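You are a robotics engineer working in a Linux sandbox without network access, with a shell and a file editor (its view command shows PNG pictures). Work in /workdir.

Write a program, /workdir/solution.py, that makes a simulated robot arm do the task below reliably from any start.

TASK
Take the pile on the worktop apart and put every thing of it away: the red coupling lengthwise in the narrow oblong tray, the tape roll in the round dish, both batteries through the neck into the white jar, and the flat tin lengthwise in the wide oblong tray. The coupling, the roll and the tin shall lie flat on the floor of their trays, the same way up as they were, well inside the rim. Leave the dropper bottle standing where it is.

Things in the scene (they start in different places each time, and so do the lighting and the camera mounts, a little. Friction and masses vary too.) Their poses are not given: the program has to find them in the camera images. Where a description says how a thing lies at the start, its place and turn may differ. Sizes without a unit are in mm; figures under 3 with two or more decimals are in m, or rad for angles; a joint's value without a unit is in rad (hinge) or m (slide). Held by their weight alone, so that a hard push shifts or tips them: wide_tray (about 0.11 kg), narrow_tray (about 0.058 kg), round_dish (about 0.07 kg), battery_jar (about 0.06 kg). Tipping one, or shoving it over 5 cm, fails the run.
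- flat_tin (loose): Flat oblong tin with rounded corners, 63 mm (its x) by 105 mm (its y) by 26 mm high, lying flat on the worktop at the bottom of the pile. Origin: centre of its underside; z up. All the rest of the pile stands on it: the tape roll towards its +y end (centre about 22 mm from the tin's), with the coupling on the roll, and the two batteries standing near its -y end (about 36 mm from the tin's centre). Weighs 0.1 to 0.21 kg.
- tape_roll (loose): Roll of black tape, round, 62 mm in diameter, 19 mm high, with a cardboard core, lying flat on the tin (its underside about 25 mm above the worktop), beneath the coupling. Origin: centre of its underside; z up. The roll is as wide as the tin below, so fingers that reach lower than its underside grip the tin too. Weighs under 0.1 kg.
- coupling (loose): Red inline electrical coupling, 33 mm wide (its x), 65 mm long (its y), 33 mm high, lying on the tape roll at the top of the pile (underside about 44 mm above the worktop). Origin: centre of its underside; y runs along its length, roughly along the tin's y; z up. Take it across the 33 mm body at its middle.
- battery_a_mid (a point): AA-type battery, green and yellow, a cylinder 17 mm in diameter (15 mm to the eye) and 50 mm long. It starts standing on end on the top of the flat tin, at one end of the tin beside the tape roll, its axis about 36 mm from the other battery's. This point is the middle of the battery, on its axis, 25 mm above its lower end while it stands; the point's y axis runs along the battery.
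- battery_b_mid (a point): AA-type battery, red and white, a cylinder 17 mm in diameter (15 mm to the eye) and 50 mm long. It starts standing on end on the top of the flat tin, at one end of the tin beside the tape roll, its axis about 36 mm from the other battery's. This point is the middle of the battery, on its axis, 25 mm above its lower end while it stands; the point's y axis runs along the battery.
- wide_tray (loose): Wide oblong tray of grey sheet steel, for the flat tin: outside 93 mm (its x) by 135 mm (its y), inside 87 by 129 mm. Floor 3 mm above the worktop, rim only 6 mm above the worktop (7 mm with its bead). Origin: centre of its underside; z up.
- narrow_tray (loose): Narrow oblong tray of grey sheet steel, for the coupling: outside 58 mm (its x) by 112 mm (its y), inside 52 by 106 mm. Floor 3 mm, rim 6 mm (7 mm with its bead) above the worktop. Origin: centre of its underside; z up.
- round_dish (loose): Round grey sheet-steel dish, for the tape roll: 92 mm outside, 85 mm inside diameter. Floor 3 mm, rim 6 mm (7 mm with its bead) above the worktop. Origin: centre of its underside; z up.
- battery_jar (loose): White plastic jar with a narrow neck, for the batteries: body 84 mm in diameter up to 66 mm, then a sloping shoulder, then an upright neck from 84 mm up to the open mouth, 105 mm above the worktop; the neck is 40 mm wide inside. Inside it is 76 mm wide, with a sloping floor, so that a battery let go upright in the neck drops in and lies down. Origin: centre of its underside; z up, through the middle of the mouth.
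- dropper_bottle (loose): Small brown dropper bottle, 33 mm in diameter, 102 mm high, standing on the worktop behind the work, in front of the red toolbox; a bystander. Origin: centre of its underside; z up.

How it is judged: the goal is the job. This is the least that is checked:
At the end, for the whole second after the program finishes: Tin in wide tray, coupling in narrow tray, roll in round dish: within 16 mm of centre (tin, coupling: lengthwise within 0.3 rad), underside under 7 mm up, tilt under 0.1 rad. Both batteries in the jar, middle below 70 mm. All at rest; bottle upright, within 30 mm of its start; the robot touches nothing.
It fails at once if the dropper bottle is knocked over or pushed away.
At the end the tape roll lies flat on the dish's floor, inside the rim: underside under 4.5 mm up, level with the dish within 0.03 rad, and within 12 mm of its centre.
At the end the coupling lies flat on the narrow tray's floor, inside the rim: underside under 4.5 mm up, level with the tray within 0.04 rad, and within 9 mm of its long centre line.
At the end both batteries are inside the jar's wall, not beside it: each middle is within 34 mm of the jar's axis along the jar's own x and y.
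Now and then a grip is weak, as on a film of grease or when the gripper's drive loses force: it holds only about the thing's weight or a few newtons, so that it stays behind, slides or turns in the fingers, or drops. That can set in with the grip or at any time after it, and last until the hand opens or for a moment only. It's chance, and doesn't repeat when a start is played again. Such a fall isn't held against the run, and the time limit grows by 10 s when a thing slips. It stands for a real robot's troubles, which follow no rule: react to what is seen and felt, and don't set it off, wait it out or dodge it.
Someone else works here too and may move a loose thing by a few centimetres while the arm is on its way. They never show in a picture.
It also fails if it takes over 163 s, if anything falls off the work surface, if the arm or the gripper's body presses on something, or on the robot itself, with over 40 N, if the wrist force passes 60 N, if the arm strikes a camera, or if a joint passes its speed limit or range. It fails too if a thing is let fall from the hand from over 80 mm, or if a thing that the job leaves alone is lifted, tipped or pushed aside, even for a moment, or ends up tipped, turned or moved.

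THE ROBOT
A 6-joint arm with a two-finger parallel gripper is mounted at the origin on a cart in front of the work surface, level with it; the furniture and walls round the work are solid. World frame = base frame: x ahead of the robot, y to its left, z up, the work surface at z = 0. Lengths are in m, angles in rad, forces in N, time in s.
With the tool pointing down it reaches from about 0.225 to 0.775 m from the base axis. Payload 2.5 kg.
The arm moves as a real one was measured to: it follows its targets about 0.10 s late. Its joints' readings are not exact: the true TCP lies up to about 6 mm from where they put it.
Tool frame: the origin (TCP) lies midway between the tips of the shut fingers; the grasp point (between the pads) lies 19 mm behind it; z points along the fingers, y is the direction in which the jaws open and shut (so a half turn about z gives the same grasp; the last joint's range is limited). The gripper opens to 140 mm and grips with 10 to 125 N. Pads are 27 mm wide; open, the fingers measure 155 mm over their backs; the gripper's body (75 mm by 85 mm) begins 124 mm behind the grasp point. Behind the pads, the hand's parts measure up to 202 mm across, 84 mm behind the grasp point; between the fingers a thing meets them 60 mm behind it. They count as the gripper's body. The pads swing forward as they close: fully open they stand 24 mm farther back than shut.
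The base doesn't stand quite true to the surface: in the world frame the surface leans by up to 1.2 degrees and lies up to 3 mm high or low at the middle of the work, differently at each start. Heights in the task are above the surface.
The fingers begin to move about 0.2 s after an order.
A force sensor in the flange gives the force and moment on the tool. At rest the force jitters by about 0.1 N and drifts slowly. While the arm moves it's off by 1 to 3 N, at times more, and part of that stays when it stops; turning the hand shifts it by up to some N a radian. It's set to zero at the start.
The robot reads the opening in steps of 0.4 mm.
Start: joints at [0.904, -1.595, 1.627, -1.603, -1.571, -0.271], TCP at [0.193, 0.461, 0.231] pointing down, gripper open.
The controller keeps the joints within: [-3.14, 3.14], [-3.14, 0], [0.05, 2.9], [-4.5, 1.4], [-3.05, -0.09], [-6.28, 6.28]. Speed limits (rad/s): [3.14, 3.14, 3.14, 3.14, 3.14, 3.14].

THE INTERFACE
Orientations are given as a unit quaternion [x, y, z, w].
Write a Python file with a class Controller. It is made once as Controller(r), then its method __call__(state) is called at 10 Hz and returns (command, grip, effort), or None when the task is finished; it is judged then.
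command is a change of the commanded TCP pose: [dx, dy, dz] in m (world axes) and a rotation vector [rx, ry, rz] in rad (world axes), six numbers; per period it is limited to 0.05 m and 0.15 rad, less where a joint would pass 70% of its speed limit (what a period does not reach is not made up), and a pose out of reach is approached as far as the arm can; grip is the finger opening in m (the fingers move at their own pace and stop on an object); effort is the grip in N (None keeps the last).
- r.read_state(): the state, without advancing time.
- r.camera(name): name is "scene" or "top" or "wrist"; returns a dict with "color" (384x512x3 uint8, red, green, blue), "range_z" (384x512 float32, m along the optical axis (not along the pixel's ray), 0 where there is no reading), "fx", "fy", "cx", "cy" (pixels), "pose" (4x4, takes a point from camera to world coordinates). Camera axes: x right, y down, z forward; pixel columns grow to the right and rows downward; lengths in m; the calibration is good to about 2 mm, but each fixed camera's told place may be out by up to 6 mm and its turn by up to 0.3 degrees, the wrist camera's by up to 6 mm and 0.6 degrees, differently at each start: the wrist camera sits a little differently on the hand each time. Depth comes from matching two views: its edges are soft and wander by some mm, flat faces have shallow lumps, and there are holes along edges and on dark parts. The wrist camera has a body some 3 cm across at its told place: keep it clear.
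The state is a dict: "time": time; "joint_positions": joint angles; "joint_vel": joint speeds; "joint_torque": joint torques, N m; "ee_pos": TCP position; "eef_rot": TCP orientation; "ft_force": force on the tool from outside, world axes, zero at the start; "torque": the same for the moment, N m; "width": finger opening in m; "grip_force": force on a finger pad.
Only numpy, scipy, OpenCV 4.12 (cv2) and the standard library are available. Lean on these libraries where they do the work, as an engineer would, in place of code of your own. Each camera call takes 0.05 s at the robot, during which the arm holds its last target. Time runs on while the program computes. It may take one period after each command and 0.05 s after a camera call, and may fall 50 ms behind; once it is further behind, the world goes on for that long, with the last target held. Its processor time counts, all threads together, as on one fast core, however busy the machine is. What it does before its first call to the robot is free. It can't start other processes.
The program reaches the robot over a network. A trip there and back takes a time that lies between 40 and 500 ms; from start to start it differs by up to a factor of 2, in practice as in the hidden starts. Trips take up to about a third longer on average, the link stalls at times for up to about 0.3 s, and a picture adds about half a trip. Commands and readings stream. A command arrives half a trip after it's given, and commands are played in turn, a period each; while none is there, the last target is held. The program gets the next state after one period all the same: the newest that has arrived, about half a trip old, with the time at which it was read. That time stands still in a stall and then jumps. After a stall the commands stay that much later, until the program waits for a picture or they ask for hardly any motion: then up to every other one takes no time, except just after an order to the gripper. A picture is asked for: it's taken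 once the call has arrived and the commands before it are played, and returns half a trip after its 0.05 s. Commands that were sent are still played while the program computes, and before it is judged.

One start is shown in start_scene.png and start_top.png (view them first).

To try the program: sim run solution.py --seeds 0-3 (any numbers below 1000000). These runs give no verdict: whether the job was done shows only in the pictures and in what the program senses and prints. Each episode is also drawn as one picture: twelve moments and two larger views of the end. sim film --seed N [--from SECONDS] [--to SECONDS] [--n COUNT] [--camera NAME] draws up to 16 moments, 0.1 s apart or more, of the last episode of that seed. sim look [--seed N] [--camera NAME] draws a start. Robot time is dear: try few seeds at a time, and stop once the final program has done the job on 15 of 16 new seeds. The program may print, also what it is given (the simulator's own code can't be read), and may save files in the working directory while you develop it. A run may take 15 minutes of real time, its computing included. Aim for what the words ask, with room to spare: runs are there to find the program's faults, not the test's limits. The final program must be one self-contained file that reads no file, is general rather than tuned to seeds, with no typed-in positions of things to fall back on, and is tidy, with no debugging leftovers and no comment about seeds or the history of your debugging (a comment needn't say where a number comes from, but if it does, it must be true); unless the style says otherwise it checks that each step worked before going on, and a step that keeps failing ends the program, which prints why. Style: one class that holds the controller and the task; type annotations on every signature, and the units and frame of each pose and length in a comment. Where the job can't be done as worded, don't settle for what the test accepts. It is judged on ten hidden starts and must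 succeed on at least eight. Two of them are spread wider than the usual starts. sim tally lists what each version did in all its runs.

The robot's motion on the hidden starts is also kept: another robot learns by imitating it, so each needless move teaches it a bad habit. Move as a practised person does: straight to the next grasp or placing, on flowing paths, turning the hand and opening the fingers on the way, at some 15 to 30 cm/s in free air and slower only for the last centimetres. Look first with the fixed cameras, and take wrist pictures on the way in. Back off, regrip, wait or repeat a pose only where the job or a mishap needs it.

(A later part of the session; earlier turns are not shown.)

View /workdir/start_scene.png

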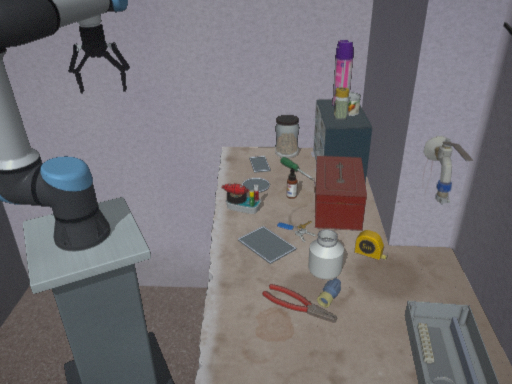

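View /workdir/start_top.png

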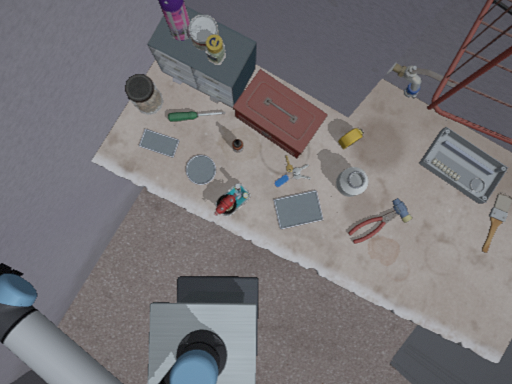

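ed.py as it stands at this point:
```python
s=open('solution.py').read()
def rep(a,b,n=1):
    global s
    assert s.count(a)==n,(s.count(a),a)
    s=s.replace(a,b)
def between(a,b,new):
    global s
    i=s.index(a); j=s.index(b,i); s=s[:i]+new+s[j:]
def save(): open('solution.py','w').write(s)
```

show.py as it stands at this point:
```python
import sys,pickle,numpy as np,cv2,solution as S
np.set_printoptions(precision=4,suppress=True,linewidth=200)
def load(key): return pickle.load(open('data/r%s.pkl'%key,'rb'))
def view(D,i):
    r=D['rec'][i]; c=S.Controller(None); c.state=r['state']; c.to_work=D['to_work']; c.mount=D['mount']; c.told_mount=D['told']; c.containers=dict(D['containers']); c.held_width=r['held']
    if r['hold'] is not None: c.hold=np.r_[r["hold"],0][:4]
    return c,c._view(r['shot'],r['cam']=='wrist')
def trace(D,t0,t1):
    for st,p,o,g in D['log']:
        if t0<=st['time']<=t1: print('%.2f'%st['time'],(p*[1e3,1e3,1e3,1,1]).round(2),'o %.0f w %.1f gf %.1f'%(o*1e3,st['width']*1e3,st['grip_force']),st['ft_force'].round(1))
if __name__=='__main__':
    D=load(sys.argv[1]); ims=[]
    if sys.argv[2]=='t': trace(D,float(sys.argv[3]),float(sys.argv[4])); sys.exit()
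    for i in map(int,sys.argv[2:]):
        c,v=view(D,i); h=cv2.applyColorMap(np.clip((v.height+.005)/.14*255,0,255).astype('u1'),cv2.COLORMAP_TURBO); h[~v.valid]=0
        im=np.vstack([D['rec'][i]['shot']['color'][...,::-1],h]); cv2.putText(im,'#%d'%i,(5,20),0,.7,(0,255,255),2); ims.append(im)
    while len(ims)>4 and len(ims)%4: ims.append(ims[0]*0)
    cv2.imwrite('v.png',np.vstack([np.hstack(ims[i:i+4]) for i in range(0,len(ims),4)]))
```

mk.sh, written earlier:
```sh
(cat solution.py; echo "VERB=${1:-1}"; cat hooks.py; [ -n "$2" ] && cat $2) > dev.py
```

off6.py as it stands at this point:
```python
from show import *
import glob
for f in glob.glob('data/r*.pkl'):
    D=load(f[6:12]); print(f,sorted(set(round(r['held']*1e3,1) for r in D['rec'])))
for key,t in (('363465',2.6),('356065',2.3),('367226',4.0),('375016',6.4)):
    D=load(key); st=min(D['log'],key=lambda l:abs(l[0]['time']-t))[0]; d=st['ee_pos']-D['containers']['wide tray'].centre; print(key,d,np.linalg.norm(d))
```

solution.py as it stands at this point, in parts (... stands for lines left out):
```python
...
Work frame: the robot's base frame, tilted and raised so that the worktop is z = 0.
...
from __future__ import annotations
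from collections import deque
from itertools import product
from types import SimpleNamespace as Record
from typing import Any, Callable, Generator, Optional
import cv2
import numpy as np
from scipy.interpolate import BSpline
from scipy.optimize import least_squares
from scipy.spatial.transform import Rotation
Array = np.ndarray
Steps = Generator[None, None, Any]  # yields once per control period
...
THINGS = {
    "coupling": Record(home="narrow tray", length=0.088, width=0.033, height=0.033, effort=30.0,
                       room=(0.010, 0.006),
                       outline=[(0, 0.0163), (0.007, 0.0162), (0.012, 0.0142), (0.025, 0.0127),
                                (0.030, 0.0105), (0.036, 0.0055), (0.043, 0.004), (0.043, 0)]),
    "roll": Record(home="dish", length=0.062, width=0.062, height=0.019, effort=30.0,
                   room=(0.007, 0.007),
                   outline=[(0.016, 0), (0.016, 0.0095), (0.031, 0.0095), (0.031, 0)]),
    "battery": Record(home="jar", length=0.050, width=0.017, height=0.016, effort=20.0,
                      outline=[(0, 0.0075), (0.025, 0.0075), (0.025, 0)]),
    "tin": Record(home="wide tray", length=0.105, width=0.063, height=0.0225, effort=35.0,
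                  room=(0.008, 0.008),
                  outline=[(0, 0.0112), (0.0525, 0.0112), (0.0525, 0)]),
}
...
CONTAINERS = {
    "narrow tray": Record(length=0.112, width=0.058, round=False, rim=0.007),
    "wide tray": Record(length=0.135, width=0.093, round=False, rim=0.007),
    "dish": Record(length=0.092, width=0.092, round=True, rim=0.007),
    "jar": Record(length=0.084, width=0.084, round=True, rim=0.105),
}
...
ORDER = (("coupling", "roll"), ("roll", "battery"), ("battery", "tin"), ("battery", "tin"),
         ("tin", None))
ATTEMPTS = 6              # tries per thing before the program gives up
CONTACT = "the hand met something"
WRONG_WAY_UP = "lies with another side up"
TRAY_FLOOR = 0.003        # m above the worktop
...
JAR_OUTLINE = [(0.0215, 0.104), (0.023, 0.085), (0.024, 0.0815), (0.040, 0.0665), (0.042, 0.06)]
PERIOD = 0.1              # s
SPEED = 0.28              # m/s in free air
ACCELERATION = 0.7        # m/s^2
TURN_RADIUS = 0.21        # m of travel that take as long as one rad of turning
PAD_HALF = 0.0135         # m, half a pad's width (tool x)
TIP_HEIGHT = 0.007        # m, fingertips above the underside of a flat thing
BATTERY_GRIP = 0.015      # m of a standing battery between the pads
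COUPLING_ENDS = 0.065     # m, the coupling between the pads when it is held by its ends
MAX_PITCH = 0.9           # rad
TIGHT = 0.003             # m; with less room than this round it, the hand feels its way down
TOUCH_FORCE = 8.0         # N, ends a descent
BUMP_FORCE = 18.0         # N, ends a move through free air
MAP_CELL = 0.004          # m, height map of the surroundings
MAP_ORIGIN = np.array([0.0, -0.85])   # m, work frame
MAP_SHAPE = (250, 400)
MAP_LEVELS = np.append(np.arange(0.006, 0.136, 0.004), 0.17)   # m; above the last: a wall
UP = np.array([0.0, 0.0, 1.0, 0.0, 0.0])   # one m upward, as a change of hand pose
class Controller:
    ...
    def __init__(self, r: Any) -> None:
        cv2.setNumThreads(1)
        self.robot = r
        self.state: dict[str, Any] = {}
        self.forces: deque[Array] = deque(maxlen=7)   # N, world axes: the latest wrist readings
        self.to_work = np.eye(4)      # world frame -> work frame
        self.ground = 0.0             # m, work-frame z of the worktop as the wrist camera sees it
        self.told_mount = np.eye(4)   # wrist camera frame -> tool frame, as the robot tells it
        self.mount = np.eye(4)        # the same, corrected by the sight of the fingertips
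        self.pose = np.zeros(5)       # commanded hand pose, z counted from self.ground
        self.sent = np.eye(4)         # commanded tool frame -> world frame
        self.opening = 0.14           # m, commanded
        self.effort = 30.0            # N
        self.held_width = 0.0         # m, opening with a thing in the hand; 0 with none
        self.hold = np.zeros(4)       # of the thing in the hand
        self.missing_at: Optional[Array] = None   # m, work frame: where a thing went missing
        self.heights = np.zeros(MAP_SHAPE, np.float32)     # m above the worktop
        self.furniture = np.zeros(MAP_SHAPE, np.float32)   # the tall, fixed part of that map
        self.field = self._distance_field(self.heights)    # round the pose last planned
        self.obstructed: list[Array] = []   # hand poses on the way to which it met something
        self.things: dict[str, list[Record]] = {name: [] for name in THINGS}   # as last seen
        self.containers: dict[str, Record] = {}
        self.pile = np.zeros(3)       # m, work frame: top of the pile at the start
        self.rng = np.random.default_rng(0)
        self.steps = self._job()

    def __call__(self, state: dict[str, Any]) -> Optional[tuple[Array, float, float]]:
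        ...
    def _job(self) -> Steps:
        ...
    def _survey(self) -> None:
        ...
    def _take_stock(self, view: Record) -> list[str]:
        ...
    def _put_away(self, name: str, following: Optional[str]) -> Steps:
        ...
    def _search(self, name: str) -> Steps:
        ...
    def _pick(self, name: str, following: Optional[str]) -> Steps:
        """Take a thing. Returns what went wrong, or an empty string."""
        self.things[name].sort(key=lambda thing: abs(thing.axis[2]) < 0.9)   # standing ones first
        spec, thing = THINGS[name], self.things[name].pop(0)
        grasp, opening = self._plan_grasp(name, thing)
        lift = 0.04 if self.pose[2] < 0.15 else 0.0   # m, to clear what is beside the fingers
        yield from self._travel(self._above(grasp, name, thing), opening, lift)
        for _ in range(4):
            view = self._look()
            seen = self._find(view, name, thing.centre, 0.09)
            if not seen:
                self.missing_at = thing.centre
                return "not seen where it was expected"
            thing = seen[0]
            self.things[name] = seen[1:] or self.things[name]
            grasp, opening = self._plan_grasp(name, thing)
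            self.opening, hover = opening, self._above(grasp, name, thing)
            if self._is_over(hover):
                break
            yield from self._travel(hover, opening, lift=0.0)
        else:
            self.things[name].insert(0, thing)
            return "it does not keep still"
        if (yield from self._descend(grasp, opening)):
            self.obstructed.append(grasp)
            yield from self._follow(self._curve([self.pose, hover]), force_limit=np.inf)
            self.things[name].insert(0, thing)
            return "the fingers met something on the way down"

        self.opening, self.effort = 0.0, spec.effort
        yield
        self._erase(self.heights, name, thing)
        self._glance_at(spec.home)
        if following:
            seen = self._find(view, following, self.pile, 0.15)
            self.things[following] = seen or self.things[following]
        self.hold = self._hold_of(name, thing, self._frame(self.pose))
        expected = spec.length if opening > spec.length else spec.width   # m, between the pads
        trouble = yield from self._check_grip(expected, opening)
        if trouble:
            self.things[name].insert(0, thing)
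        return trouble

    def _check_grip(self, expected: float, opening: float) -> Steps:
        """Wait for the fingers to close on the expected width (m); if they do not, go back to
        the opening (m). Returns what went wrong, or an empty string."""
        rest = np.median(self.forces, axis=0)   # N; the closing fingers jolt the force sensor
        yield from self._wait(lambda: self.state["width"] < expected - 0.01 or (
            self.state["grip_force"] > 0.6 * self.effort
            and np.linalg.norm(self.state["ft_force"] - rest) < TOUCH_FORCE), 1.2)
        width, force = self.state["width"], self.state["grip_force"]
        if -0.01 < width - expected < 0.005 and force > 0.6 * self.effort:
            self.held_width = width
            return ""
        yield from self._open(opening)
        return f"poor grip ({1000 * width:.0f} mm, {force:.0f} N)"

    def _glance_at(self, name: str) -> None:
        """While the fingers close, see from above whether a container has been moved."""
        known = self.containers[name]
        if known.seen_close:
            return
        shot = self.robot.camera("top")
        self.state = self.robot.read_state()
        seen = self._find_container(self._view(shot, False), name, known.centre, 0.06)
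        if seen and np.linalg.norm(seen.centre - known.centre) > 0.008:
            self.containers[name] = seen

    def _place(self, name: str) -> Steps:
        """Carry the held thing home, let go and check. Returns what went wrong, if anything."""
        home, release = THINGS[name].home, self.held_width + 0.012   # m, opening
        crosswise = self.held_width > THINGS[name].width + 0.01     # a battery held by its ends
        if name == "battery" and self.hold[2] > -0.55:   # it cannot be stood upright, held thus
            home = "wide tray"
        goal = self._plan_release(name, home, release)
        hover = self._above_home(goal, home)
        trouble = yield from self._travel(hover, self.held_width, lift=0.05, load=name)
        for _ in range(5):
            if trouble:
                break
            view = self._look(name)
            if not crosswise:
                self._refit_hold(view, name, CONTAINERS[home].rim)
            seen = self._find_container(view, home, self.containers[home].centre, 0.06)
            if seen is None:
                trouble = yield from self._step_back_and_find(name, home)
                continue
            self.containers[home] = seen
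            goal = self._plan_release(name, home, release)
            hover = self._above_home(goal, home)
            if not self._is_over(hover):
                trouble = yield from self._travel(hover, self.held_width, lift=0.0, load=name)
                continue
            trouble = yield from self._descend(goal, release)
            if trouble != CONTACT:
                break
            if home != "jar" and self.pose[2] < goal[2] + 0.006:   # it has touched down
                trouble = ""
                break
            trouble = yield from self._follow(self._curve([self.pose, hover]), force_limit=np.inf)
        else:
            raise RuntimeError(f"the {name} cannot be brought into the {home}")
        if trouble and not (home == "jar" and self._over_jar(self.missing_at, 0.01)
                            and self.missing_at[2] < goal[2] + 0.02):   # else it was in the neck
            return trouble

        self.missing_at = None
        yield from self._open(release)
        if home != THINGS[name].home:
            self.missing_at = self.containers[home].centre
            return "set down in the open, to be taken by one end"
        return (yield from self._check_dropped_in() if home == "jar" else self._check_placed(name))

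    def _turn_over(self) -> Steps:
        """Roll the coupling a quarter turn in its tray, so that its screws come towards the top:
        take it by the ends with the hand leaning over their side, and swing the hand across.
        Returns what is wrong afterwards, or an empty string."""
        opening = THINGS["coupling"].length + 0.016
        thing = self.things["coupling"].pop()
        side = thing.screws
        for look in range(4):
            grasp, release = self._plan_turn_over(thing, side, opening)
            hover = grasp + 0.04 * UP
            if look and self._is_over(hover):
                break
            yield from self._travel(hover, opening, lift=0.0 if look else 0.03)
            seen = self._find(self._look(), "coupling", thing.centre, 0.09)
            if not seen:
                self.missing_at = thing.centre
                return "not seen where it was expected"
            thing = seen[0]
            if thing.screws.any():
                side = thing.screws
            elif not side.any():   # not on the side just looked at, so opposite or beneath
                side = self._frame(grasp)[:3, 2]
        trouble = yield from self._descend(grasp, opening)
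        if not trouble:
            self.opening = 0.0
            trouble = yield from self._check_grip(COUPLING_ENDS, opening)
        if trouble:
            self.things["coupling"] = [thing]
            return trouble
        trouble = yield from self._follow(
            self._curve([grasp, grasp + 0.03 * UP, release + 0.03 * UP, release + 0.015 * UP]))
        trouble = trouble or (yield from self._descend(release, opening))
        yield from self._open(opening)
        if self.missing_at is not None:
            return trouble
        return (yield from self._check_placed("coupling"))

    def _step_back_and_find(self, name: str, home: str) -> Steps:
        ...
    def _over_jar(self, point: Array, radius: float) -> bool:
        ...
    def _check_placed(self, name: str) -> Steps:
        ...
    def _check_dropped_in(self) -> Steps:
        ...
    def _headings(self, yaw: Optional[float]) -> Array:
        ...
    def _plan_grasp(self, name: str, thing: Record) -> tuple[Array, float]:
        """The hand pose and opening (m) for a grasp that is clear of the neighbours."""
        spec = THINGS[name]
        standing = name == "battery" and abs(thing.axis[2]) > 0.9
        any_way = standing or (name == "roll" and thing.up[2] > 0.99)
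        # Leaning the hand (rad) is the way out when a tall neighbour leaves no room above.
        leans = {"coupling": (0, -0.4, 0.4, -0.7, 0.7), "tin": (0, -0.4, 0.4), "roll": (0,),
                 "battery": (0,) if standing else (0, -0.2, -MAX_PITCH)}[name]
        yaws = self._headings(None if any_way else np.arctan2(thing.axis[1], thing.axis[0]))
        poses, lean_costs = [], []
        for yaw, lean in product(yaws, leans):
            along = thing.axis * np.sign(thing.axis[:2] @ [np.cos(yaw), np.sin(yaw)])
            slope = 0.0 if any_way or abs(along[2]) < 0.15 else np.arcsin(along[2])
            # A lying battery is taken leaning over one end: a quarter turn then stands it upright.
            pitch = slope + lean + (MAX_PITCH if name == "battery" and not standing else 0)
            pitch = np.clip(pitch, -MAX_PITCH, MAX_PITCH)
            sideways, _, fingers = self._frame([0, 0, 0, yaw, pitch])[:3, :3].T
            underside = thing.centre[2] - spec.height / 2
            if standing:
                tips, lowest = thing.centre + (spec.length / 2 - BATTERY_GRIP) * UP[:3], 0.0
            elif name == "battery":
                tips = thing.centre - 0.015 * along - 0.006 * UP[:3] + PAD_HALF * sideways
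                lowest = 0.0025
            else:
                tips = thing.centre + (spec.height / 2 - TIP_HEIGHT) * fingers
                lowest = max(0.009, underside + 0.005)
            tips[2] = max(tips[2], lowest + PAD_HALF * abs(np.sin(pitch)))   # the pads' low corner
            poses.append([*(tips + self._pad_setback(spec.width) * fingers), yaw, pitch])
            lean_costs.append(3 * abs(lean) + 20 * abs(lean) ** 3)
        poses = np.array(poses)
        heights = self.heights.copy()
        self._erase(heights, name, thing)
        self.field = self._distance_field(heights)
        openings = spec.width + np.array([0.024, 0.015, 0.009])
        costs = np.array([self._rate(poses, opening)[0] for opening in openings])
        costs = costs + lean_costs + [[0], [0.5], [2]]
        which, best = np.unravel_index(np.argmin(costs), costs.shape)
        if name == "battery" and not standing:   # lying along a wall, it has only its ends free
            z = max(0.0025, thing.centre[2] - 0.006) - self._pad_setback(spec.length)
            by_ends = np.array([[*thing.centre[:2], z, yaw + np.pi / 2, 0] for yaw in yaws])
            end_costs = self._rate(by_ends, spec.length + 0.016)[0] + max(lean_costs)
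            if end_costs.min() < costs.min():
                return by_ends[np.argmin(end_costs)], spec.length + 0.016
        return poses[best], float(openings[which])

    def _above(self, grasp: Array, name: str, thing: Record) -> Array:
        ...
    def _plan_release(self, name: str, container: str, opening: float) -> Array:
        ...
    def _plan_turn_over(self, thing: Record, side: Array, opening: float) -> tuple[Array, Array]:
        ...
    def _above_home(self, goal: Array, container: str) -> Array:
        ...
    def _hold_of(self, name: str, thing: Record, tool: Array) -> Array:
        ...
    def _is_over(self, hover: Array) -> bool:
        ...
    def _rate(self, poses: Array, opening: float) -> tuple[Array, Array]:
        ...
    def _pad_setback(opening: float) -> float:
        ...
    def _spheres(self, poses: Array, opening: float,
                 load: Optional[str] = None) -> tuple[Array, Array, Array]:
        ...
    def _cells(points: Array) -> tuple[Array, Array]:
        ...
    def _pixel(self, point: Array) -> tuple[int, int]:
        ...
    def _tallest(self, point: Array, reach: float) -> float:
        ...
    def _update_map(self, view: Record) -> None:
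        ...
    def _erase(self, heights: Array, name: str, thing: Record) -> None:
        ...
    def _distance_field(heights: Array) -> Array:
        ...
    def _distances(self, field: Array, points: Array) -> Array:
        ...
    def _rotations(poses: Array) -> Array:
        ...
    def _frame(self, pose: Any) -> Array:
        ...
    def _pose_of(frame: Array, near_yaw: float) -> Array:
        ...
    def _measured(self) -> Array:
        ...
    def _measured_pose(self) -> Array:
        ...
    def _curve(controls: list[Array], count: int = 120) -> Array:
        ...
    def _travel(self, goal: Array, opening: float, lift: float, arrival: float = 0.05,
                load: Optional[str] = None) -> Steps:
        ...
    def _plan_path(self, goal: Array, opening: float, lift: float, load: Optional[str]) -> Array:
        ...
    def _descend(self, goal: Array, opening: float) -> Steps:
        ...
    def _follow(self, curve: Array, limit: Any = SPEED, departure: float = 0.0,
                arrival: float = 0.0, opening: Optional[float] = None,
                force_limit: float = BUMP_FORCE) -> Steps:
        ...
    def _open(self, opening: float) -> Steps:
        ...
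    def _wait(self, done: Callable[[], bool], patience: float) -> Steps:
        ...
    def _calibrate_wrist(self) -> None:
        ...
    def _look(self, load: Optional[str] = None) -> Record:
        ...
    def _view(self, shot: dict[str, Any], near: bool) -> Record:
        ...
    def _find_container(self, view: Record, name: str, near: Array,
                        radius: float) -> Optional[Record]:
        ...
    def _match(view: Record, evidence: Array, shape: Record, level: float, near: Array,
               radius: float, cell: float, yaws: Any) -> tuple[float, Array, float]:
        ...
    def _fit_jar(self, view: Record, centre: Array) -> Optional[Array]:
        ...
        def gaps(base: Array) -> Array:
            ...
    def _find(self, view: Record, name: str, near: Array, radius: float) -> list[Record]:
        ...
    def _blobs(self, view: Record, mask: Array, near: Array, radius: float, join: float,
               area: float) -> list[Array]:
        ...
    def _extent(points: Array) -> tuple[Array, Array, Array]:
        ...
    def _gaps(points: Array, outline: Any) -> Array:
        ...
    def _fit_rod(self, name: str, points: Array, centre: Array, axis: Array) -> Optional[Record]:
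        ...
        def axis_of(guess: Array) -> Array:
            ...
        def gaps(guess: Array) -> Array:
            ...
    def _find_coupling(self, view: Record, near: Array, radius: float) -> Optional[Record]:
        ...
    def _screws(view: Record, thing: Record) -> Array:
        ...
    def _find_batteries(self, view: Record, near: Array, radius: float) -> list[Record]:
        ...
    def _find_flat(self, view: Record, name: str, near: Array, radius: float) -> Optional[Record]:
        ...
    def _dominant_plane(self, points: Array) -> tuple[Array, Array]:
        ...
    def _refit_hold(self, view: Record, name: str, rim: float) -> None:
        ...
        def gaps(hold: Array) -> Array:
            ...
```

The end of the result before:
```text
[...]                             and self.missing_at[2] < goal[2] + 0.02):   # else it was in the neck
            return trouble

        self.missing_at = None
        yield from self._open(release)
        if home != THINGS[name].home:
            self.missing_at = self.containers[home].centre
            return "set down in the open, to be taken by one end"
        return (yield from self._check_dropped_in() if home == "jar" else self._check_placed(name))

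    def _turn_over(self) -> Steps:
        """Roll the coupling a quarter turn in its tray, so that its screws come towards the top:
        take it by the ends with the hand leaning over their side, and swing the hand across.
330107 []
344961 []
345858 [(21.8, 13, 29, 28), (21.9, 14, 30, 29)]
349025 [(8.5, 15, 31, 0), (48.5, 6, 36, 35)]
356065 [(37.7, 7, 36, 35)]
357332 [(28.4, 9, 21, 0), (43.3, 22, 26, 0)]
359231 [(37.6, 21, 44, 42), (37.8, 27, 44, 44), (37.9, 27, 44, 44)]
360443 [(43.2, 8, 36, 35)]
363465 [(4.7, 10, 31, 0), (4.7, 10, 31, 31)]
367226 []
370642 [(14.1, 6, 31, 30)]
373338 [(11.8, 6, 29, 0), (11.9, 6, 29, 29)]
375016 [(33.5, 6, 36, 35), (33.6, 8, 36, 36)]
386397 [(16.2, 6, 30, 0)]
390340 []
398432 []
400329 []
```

```bash
cd /workdir && cat > e.py <<'E'
from ed import *
rep('''        home, release = THINGS[name].home, self.held_width + 0.012   # m, opening
        crosswise = self.held_width > THINGS[name].width + 0.01     # a battery held by its ends
''','''        home, width = THINGS[name].home, THINGS[name].width
        release = max(width, self.held_width) + 0.012   # m, opening
        crosswise = self.held_width > width + 0.01      # a battery held by its ends
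''')
save()
E
python3 e.py; sim run solution.py --seeds 100-103
```

```text
seed 100: ran (39.18 s, 0.51 s of it while the program computed)
  peaks (forces smoothed over 0.04 s; joint_speed as a share of its limit): {'wrist_N': 22.14, 'joint_speed': 0.37}
  printed:
    20.3 s, battery: the fingers met something on the way down
    Everything is put away.
seed 101: ran (33.66 s, 0.5 s of it while the program computed)
  peaks (forces smoothed over 0.04 s; joint_speed as a share of its limit): {'wrist_N': 7.2, 'joint_speed': 0.3}
  printed:
    Everything is put away.
seed 102: ran (41.19 s, 0.54 s of it while the program computed)
  peaks (forces smoothed over 0.04 s; joint_speed as a share of its limit): {'wrist_N': 7.07, 'joint_speed': 0.42}; upsets: ['wide_tray was moved 26 mm at 3.5 s']
  printed:
    19.9 s, battery: slipped out of the fingers
    Everything is put away.
seed 103: ran (36.25 s, 0.4 s of it while the program computed)
  peaks (forces smoothed over 0.04 s; joint_speed as a share of its limit): {'wrist_N': 7.87, 'joint_speed': 0.44}; upsets: ['wide_tray was moved 18 mm at 6.8 s']
  printed:
    Everything is put away.
seed 100 drawn, picture: /workdir/pics/film_45_100.png
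seed 101 drawn, picture: /workdir/pics/film_45_101.png
seed 102 drawn, picture: /workdir/pics/film_45_102.png
seed 103 drawn, picture: /workdir/pics/film_45_103.png
4 run
```

View /workdir/pics/film_45_100.png

```bash
cd /workdir && sim film --seed 100 --from 18.8 --to 21 --n 16 --camera wrist
```

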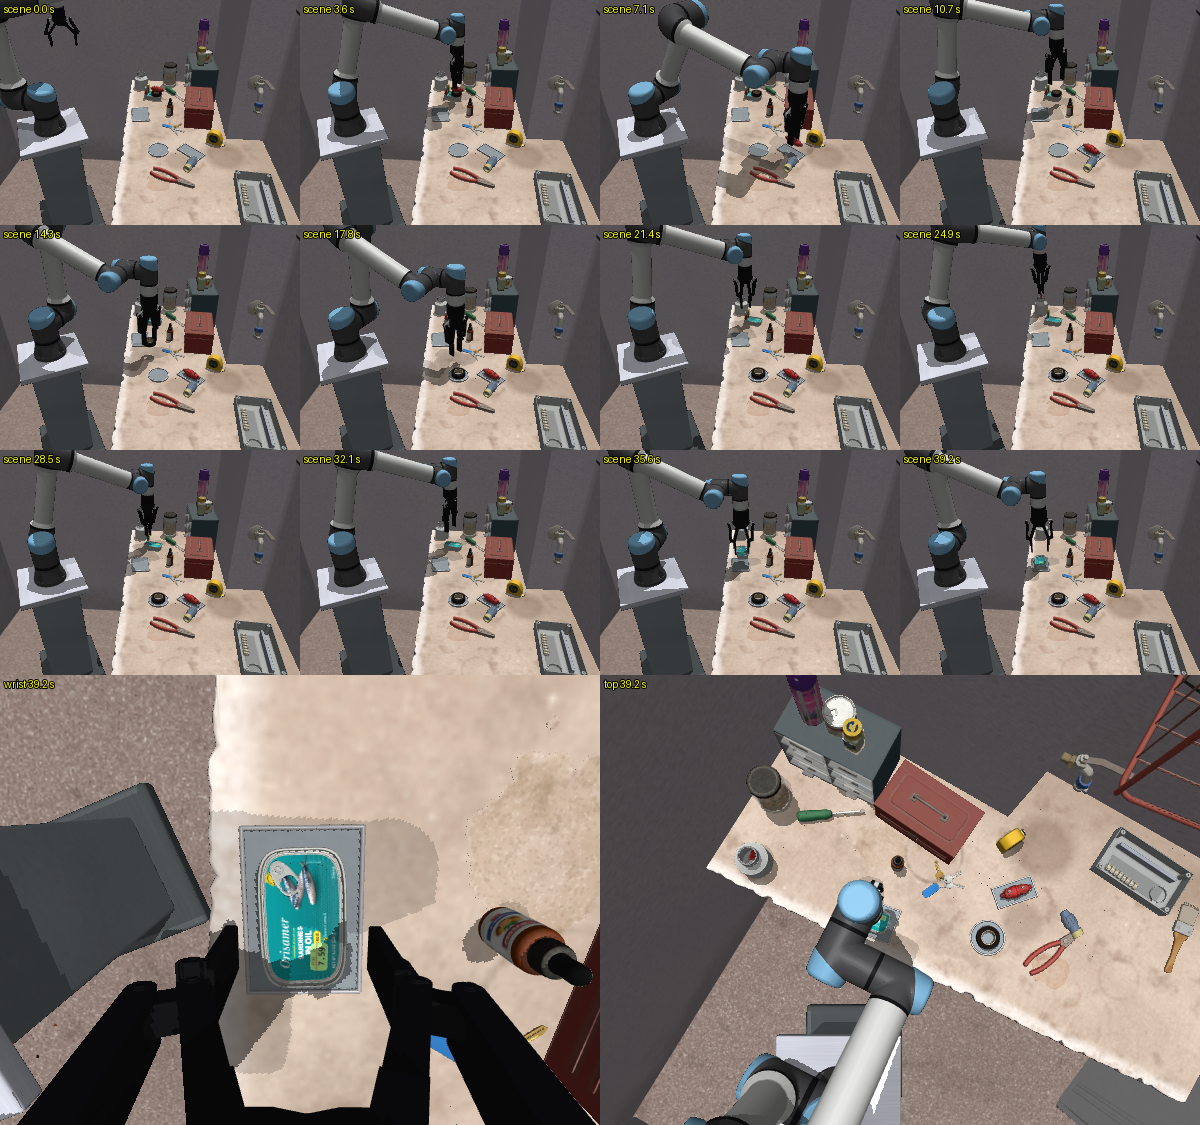

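```text
picture: /workdir/pics/part_3_100.png
```

View /workdir/pics/part_3_100.png

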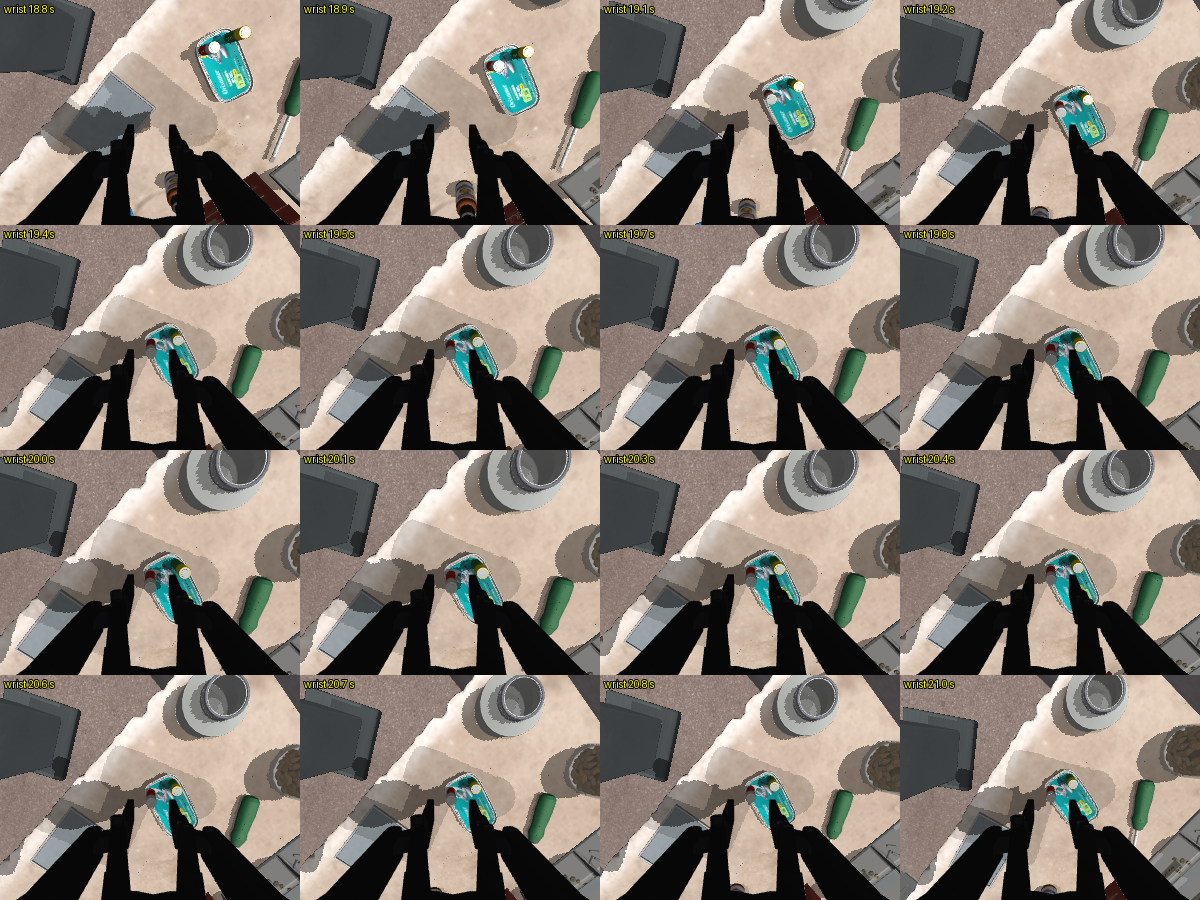

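```bash
cd /workdir && sim film --seed 100 --from 19.4 --to 20.9 --n 4 --camera scene; sh mk.sh 1 && sim run dev.py --seeds 100 2>&1 | cut -c1-220
```

```text
picture: /workdir/pics/part_4_100.png
seed 100: ran (37.09 s, 0.9 s of it while the program computed)
  peaks (forces smoothed over 0.04 s; joint_speed as a share of its limit): {'wrist_N': 6.34, 'joint_speed': 0.32}
  printed:
      [0.0] #1 dish [ 398.8 -392.4] d[-101.2 -392.4] yaw 0.000 score 0.69
      [0.0] #1 narrow tray [ 520. -465.] d[  20. -465.] yaw 1.903 score 0.71
      [0.0] #1 wide tray [448.8 -87.4] d[-51.2 -87.4] yaw 1.208 score 0.67
      [0.0] #1 jar [582.6 208.8] d[ 82.6 208.8] yaw 0.000 score 0.65
      [0.0] #1 coupling [610.5  35.1  58.3] d[110.5  35.1  58.3] axis[-0.62  0.78  0.  ] tilt 0.000
      [3.2] #2 coupling [608.4  49.4  60.1] d[-2.2 14.3  1.8] axis[-0.63  0.78 -0.02] tilt 0.016[0.1725 0.1592 0.972 ]
      [3.2] descend [0.6105 0.0351 0.0985 2.2453 0.    ] [0.6084 0.0494 0.05   2.2483 0.    ] open 0.057 room 0.0095
      [4.2] #3 narrow tray [ 520. -465.] d[0. 0.] yaw 1.903 score 0.69
      [4.2] #3 roll [604.5  48.7  34.2] d[ -6.   13.6 -24.1] axis[ 1.   -0.    0.01] tilt 0.007
      [7.2] #4 hold [ 0.     -0.0101 -0.      0.    ] [ 0.     -0.0101 -0.      0.    ]
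      [7.2] #4 narrow tray [ 521.2 -450. ] d[ 1.2 15. ] yaw 1.903 score 0.56
      [7.2] descend [ 0.52   -0.465   0.0564  1.9035  0.    ] [ 0.5212 -0.45    0.0101  1.9035  0.    ] open 0.0 room 0.0135
      [8.5] #5 coupling [ 521.7 -450.3   19.5] d[ 0.5 -0.3 19.5] axis[-0.34  0.94 -0.01] tilt 0.012[0.2166 0.0899 0.9721]
      [8.5] #5 narrow tray [ 522.4 -451.2] d[ 1.2 -1.2] yaw 1.933 score 0.60
      [11.2] #6 roll [605.   49.2  34.1] d[ 0.5  0.5 -0.2] axis[ 1.   -0.    0.01] tilt 0.007
      [11.2] descend [0.6045 0.0487 0.0982 1.9035 0.    ] [0.605  0.0492 0.0282 1.9035 0.    ] open 0.086 room 0.0128
      [12.3] #7 dish [ 398.8 -392.4] d[0. 0.] yaw 0.000 score 0.67
      [12.3] #7 battery [550.7  77.3  50.4] d[-59.8  42.2  -8. ] axis[0. 0. 1.] tilt 0.000 [577.8 103.6  50.5] d[-32.7  68.6  -7.8] axis[0. 0. 1.] tilt 0.000
      [15.1] #8 hold [-0.     -0.0058  0.      0.    ] [-0.     -0.0058  0.      0.    ]
      [15.1] #8 dish [ 401.8 -376.2] d[ 3.  16.2] yaw 0.000 score 0.61
      [15.7] #9 hold [-0.     -0.0058  0.      0.    ] [-0.     -0.0058  0.      0.    ]
      [15.7] #9 dish [ 401.8 -376.2] d[0. 0.] yaw 0.000 score 0.53
      [15.7] descend [ 0.4018 -0.3762  0.0523  1.9035  0.    ] [ 0.4018 -0.3762  0.0074  1.9035  0.    ] open 0.0 room 0.0496
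      [16.9] #10 roll [ 402.3 -376.7   11.6] d[ 0.5 -0.5 11.6] axis[ 1.   -0.    0.01] tilt 0.008
      [16.9] #10 dish [ 401.8 -378. ] d[ 0.  -1.8] yaw 0.000 score 0.62
      [19.4] #11 battery [549.9  77.7  50.5] d[-0.8  0.4  0.2] axis[0. 0. 1.] tilt 0.000 [577.6 105.1  50.4] d[26.9 27.8  0.1] axis[0. 0. 1.] tilt 0.000
      [19.4] descend [0.5507 0.0773 0.0986 1.9035 0.    ] [0.5499 0.0777 0.0606 1.9035 0.    ] open 0.032 room 0.0105
      [20.4] #12 jar NONE score 0.33
      [20.4] #12 tin [589.9  67.1  11.7] d[-20.6  32.  -46.6] axis[-0.72  0.7   0.  ] tilt 0.002
      [21.8] #13 hold [ 0.      0.0101 -1.5708  0.    ] [ 0.      0.0101 -1.5708  0.    ]
      [21.8] #13 jar [585.5 223.4] d[ 2.9 14.6] yaw 0.000 score 0.61
      [21.8] descend [0.5826 0.2088 0.1647 1.9035 0.    ] [0.5855 0.2234 0.1071 1.9035 0.    ] open 0.0 room 0.0311
      [24.6] #15 battery [577.6 104.5  50.5] d[-0.  -0.6  0.1] axis[0. 0. 1.] tilt 0.000
      [24.6] descend [0.5776 0.1051 0.0995 1.9035 0.    ] [0.5776 0.1045 0.0606 1.9035 0.    ] open 0.041 room 0.0417
      [25.5] #15 tin [591.1  65.8  11.6] d[-19.4  30.7 -46.7] axis[-0.66  0.75  0.  ] tilt 0.005
      [27.1] #16 hold [ 0.      0.0101 -1.5708  0.    ] [ 0.      0.0101 -1.5708  0.    ]
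      [27.1] #16 jar [589.7 223.6] d[4.3 0.2] yaw 0.000 score 0.59
      [27.1] descend [0.5855 0.2234 0.1649 1.9035 0.    ] [0.5897 0.2236 0.1071 1.9035 0.    ] open 0.0 room 0.0295
      [30.1] #18 tin [590.1  65.4  11.6] d[-1.  -0.3 -0.1] axis[-0.72  0.69 -0.  ] tilt 0.003
      [30.1] descend [0.5911 0.0658 0.0653 2.2937 0.    ] [0.5901 0.0654 0.0055 2.3782 0.    ] open 0.087 room 0.0389
      [31.3] #19 wide tray NONE score 0.28
      [33.5] #20 hold [-0.    -0.006  0.     0.   ] [-0.    -0.006  0.     0.   ]
      [33.5] #20 wide tray [447.6 -73.6] d[-1.2 13.8] yaw 1.208 score 0.42
      [33.5] descend [ 0.4488 -0.0874  0.0542  1.2081 -0.    ] [ 0.4476 -0.0736  0.0089  1.2081 -0.    ] open 0.0 room 0.0196
      [34.9] #21 tin [448.6 -73.4  14.7] d[ 1.   0.2 14.7] axis[0.35 0.93 0.  ] tilt 0.002
      [34.9] #21 wide tray [448.8 -75.4] d[ 1.2 -1.8] yaw 1.208 score 0.54
    Everything is put away.
    key 366189 rooms [10, 14, 13, 50, 10, 31, 42, 29, 39, 20] cpu top [0.13 0.08 0.07 0.07]
seed 100 drawn, picture: /workdir/pics/film_46_100.png
1 run
```

```bash
cd /workdir && cat > off13.py <<'E'
from show import *
import glob
out={'coupling':[],'roll':[],'battery':[]}
for key in [f[6:12] for f in sorted(glob.glob('data/r*.pkl'))]:
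    D=load(key); c0,v=view(D,1); c0._update_map(v); fur=np.where(c0.heights>.115,c0.heights,0); H=c0.heights; done=set(); bats=[]
    for i,r in enumerate(D['rec']):
        if r['cam']=='wrist' and i and len(bats)<2:
            c,v=view(D,i); c.furniture=fur; c.heights=H; bats=[b for b in c._find(v,'battery',np.array([.5,0,0]),1) if b.axis[2]>.9]
    prev=None
    for i,r in enumerate(D['rec']):
        if r['cam']!='wrist' or i==0: continue
        c,v=view(D,i); c.furniture=fur; c.heights=H
        if r['held']: prev=v.tool; continue
        c._update_map(v); H=c.heights
        for n,near,rad in r['calls'][:1]:
            if rad==.09 and n in out and n not in done:
                ts=c._find(v,n,near,rad)
                if not ts: continue
                done.add(n); g=[]
                for dy in np.arange(-6,6)*np.pi/12+.05:
                    c.pose=c._pose_of(v.tool,0); c.pose[3]+=dy if n!='coupling' else 0
                    p,o=c._plan_grasp(n,ts[0]); F=c._frame(p); gap=1
                    for b in bats:
                        if np.linalg.norm(b.centre-ts[0].centre)<.01: continue
                        q=np.abs(F[:3,:3].T@(b.centre-F[:3,3]))
                        gap=min(gap,np.hypot(max(0,q[0]-.0135),max(0,q[1]-o/2-.009,o/2-q[1]))-.0085)
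                    g.append((gap*1e3,abs(p[3]-c.pose[3]),o*1e3,abs(p[4]),c._rate(p[None],o)[1][0]*1e3))
                out[n]+=g
for n,g in out.items():
    g=np.array(g); print(n,len(g),'gap pct',np.percentile(g[:,0],[0,2,10,25,50]).round(1),'mean turn %.2f'%g[:,1].mean(),'open',np.unique(g[:,2].round(),return_counts=True),'lean',g[:,3].max().round(2),'room min %.1f'%g[:,4].min())
E
python3 off13.py; cp solution.py s_before.py
cat > e.py <<'E'
from ed import *
rep('''        self._erase(heights, name, thing)
        self.field = self._distance_field(heights)
        openings''','''        self._erase(heights, name, thing)
        # Depth pictures lose the edges of slim things, so what is as tall as a battery on the tin
        # is made a cell wider.
        tall = cv2.dilate((heights > 0.068).view(np.uint8), np.ones((3, 3)))
        self.field = self._distance_field(np.maximum(heights, np.float32(0.076) * tall))
        openings''')
save()
E
python3 e.py; python3 off13.py
```

```text
coupling 216 gap pct [35.4 35.4 35.6 36.4 38.4] mean turn 0.03 open (array([57.]), array([216])) lean 0.0 room min 4.8
roll 180 gap pct [ 1.   2.7  3.6  9.7 15.9] mean turn 0.27 open (array([77., 86.]), array([  2, 178])) lean 0.0 room min 8.2
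battery 180 gap pct [-3.6 -0.6  1.5  4.1  7.2] mean turn 0.14 open (array([32., 41.]), array([ 30, 150])) lean 0.0 room min 8.8
coupling 216 gap pct [35.4 35.4 35.6 36.4 38.4] mean turn 0.03 open (array([57.]), array([216])) lean 0.0 room min 4.8
roll 180 gap pct [ 6.3  8.1 12.5 14.6 16.7] mean turn 0.34 open (array([77., 86.]), array([  1, 179])) lean 0.0 room min 9.7
battery 180 gap pct [ 1.1  3.3  7.1  8.6 12.1] mean turn 0.35 open (array([32., 41.]), array([  6, 174])) lean 0.0 room min 8.8
```

```bash
cd /workdir && cat > e.py <<'E'
from ed import *
rep('''        # is made a cell wider.
        tall = cv2.dilate((heights > 0.068).view(np.uint8), np.ones((3, 3)))
''','''        # is made two cells wider.
        tall = cv2.dilate((heights > 0.068).view(np.uint8),
                          cv2.getStructuringElement(cv2.MORPH_ELLIPSE, (5, 5)))
''')
save()
E
python3 e.py; python3 off13.py
```

```text
coupling 216 gap pct [35.4 35.4 35.6 36.4 38.4] mean turn 0.03 open (array([57.]), array([216])) lean 0.0 room min 4.8
roll 180 gap pct [ 8.9 12.5 13.3 16.3 21.6] mean turn 0.38 open (array([86.]), array([180])) lean 0.0 room min 9.7
battery 180 gap pct [ 7.1  8.5 10.4 12.7 13.9] mean turn 0.47 open (array([32., 41.]), array([  1, 179])) lean 0.0 room min 8.8
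```

```bash
cd /workdir && cat > e.py <<'E'
from ed import *
rep('''        self.rng = np''','''        self.bias = np.zeros(3)       # m, work frame: add to places seen by the fixed cameras
        self.rng = np''')
rep('''            thing = seen[0]
            self.things[name] = seen[1:] or self.things[name]
''','''            if thing.centre is self.pile:
                self._learn_bias(seen[0])
            thing = seen[0]
            self.things[name] = seen[1:] or self.things[name]
''')
rep('''    def _check_grip(''','''    def _learn_bias(self, coupling: Record) -> None:
        """The first close look at the coupling shows how far the fixed cameras are out."""
        offset = (coupling.centre - self.pile) * [1, 1, 0]
        if np.linalg.norm(offset) < 0.02:   # m; any more, and it has been moved
            self.bias = offset
            for home in self.containers.values():
                home.centre = home.centre + offset

    def _check_grip(''')
rep('''        if seen and np.linalg.norm(seen.centre - known.centre) > 0.008:
            self.containers[name] = seen
''','''        if seen and np.linalg.norm(seen.centre + self.bias - known.centre) > 0.008:
            known.centre, known.yaw = seen.centre + self.bias, seen.yaw
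''')
save()
E
python3 e.py; sh mk.sh 1;  sim run dev.py --seeds 100 2>&1 | cut -c1-160 | grep -v hold
```

View /workdir/pics/film_45_102.png

```text
seed 100: ran (37.51 s, 1.02 s of it while the program computed)
  peaks (forces smoothed over 0.04 s; joint_speed as a share of its limit): {'wrist_N': 6.48, 'joint_speed': 0.36}
  printed:
      [0.0] #1 jar [582.6 208.8] d[ 82.6 208.8] yaw 0.000 score 0.65
      [0.0] #1 narrow tray [ 520. -465.] d[  20. -465.] yaw 1.903 score 0.71
      [0.0] #1 dish [ 398.8 -392.4] d[-101.2 -392.4] yaw 0.000 score 0.69
      [0.0] #1 wide tray [448.8 -87.4] d[-51.2 -87.4] yaw 1.208 score 0.67
      [0.0] #1 coupling [610.5  35.1  58.3] d[110.5  35.1  58.3] axis[-0.62  0.78  0.  ] tilt 0.000
      [3.2] #2 coupling [608.4  49.4  60.1] d[-2.2 14.3  1.8] axis[-0.63  0.78 -0.02] tilt 0.016[0.1725 0.1592 0.972 ]
      [3.2] descend [0.6105 0.0351 0.0985 2.2453 0.    ] [0.6084 0.0494 0.05   2.2483 0.    ] open 0.057 room 0.0095
      [4.2] #3 narrow tray [ 519.  -464.5] d[  1.2 -13.8] yaw 1.903 score 0.69
      [4.2] #3 roll [604.5  48.7  34.2] d[ -6.   13.6 -24.1] axis[ 1.   -0.    0.01] tilt 0.006
      [7.1] #4 narrow tray [ 522.  -449.5] d[4.2 1.2] yaw 1.933 score 0.48
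      [7.1] descend [ 0.5178 -0.4507  0.0564  1.9035  0.    ] [ 0.522  -0.4495  0.0101  1.9335  0.    ] open 0.0 room 0.0163
      [8.3] #5 coupling [ 522.8 -449.9   19.4] d[ 0.8 -0.3 19.4] axis[-0.35  0.94 -0.  ] tilt 0.005[0.2085 0.0831 0.9745]
      [8.3] #5 narrow tray [ 522.  -451.3] d[ 0.  -1.8] yaw 1.933 score 0.59
      [11.0] #6 roll [604.7  49.1  34.1] d[ 0.2  0.4 -0.1] axis[ 1.   -0.    0.01] tilt 0.010
      [11.0] descend [0.6045 0.0487 0.0982 1.9335 0.    ] [0.6047 0.0491 0.0283 1.9335 0.    ] open 0.086 room 0.0164
      [12.1] #7 dish [ 399.2 -391.9] d[  2.6 -13.8] yaw 0.000 score 0.67
      [12.1] #7 battery [550.9  76.9  50.6] d[-59.6  41.8  -7.7] axis[0. 0. 1.] tilt 0.000 [577.4 103.8  50.5] d[-33.1  68.7  -7.8] axis[0. 0. 1.] tilt 0.000
      [14.8] #8 dish [ 401.4 -376.3] d[4.8 1.8] yaw 0.000 score 0.49
      [14.8] descend [ 0.3966 -0.3781  0.0534  1.9335  0.    ] [ 0.4014 -0.3763  0.0074  1.9335  0.    ] open 0.0 room 0.0496
      [16.1] #9 roll [ 401.9 -376.9   11.7] d[ 0.4 -0.5 11.7] axis[ 1.   -0.    0.01] tilt 0.008
      [16.1] #9 dish [ 401.4 -378.1] d[ 0.  -1.8] yaw 0.000 score 0.62
      [18.6] #10 battery [551.2  77.4  50.4] d[ 0.3  0.6 -0.2] axis[0. 0. 1.] tilt 0.000 [578.2 104.6  50.4] d[27.3 27.7 -0.2] axis[0. 0. 1.] tilt 0.000
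      [18.6] descend [0.5509 0.0769 0.0987 1.1481 0.    ] [0.5512 0.0774 0.0605 1.1481 0.    ] open 0.041 room 0.0110
      [19.6] #11 jar NONE score 0.34
      [19.6] #11 tin [590.8  65.8  11.6] d[-19.7  30.7 -46.8] axis[-0.72  0.69  0.  ] tilt 0.003
      [21.4] #12 jar [585.8 223.5] d[5.4 0.4] yaw 0.000 score 0.58
      [21.4] descend [0.5804 0.2231 0.1647 1.6717 0.    ] [0.5858 0.2235 0.1071 1.6717 0.    ] open 0.0 room 0.0163
      [24.1] #14 battery [578.5 104.3  50.6] d[ 0.3 -0.3  0.2] axis[0. 0. 1.] tilt 0.000
      [24.1] descend [0.5782 0.1046 0.0991 1.6717 0.    ] [0.5785 0.1043 0.0607 1.6717 0.    ] open 0.041 room 0.0418
      [25.0] #14 tin [585.3  63.8  11.6] d[-25.2  28.7 -46.7] axis[-0.23  0.97  0.  ] tilt 0.008
      [26.7] #15 jar [590.4 223.3] d[ 4.6 -0.2] yaw 0.000 score 0.59
      [26.7] descend [0.5858 0.2235 0.1649 1.6717 0.    ] [0.5904 0.2233 0.1071 1.6717 0.    ] open 0.0 room 0.0147
      [29.7] #17 tin [590.5  65.   11.6] d[ 5.2  1.2 -0. ] axis[-0.73  0.68  0.  ] tilt 0.001
      [30.8] #18 tin [589.6  65.8  11.6] d[-0.9  0.7  0. ] axis[-0.73  0.69  0.  ] tilt 0.003
      [30.8] descend [0.5905 0.065  0.065  2.3908 0.    ] [0.5896 0.0658 0.0055 2.382  0.    ] open 0.087 room 0.0389
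      [31.9] #19 wide tray NONE score 0.30
      [34.0] #20 wide tray [447.8 -73.1] d[1.2 0. ] yaw 1.208 score 0.37
      [34.0] descend [ 0.4466 -0.0731  0.0541  1.2081  0.    ] [ 0.4478 -0.0731  0.0089  1.2081  0.    ] open 0.0 room 0.0214
      [35.4] #21 tin [448.7 -74.   14.7] d[ 0.9 -0.9 14.7] axis[0.34 0.94 0.  ] tilt 0.000
      [35.4] #21 wide tray [447.8 -74.9] d[ 0.  -1.8] yaw 1.208 score 0.54
    Everything is put away.
    key 366189 rooms [10, 16, 16, 50, 11, 16, 42, 15, 39, 21] cpu top [0.12 0.09 0.08 0.07]
seed 100 drawn, picture: /workdir/pics/film_47_100.png
1 run
```

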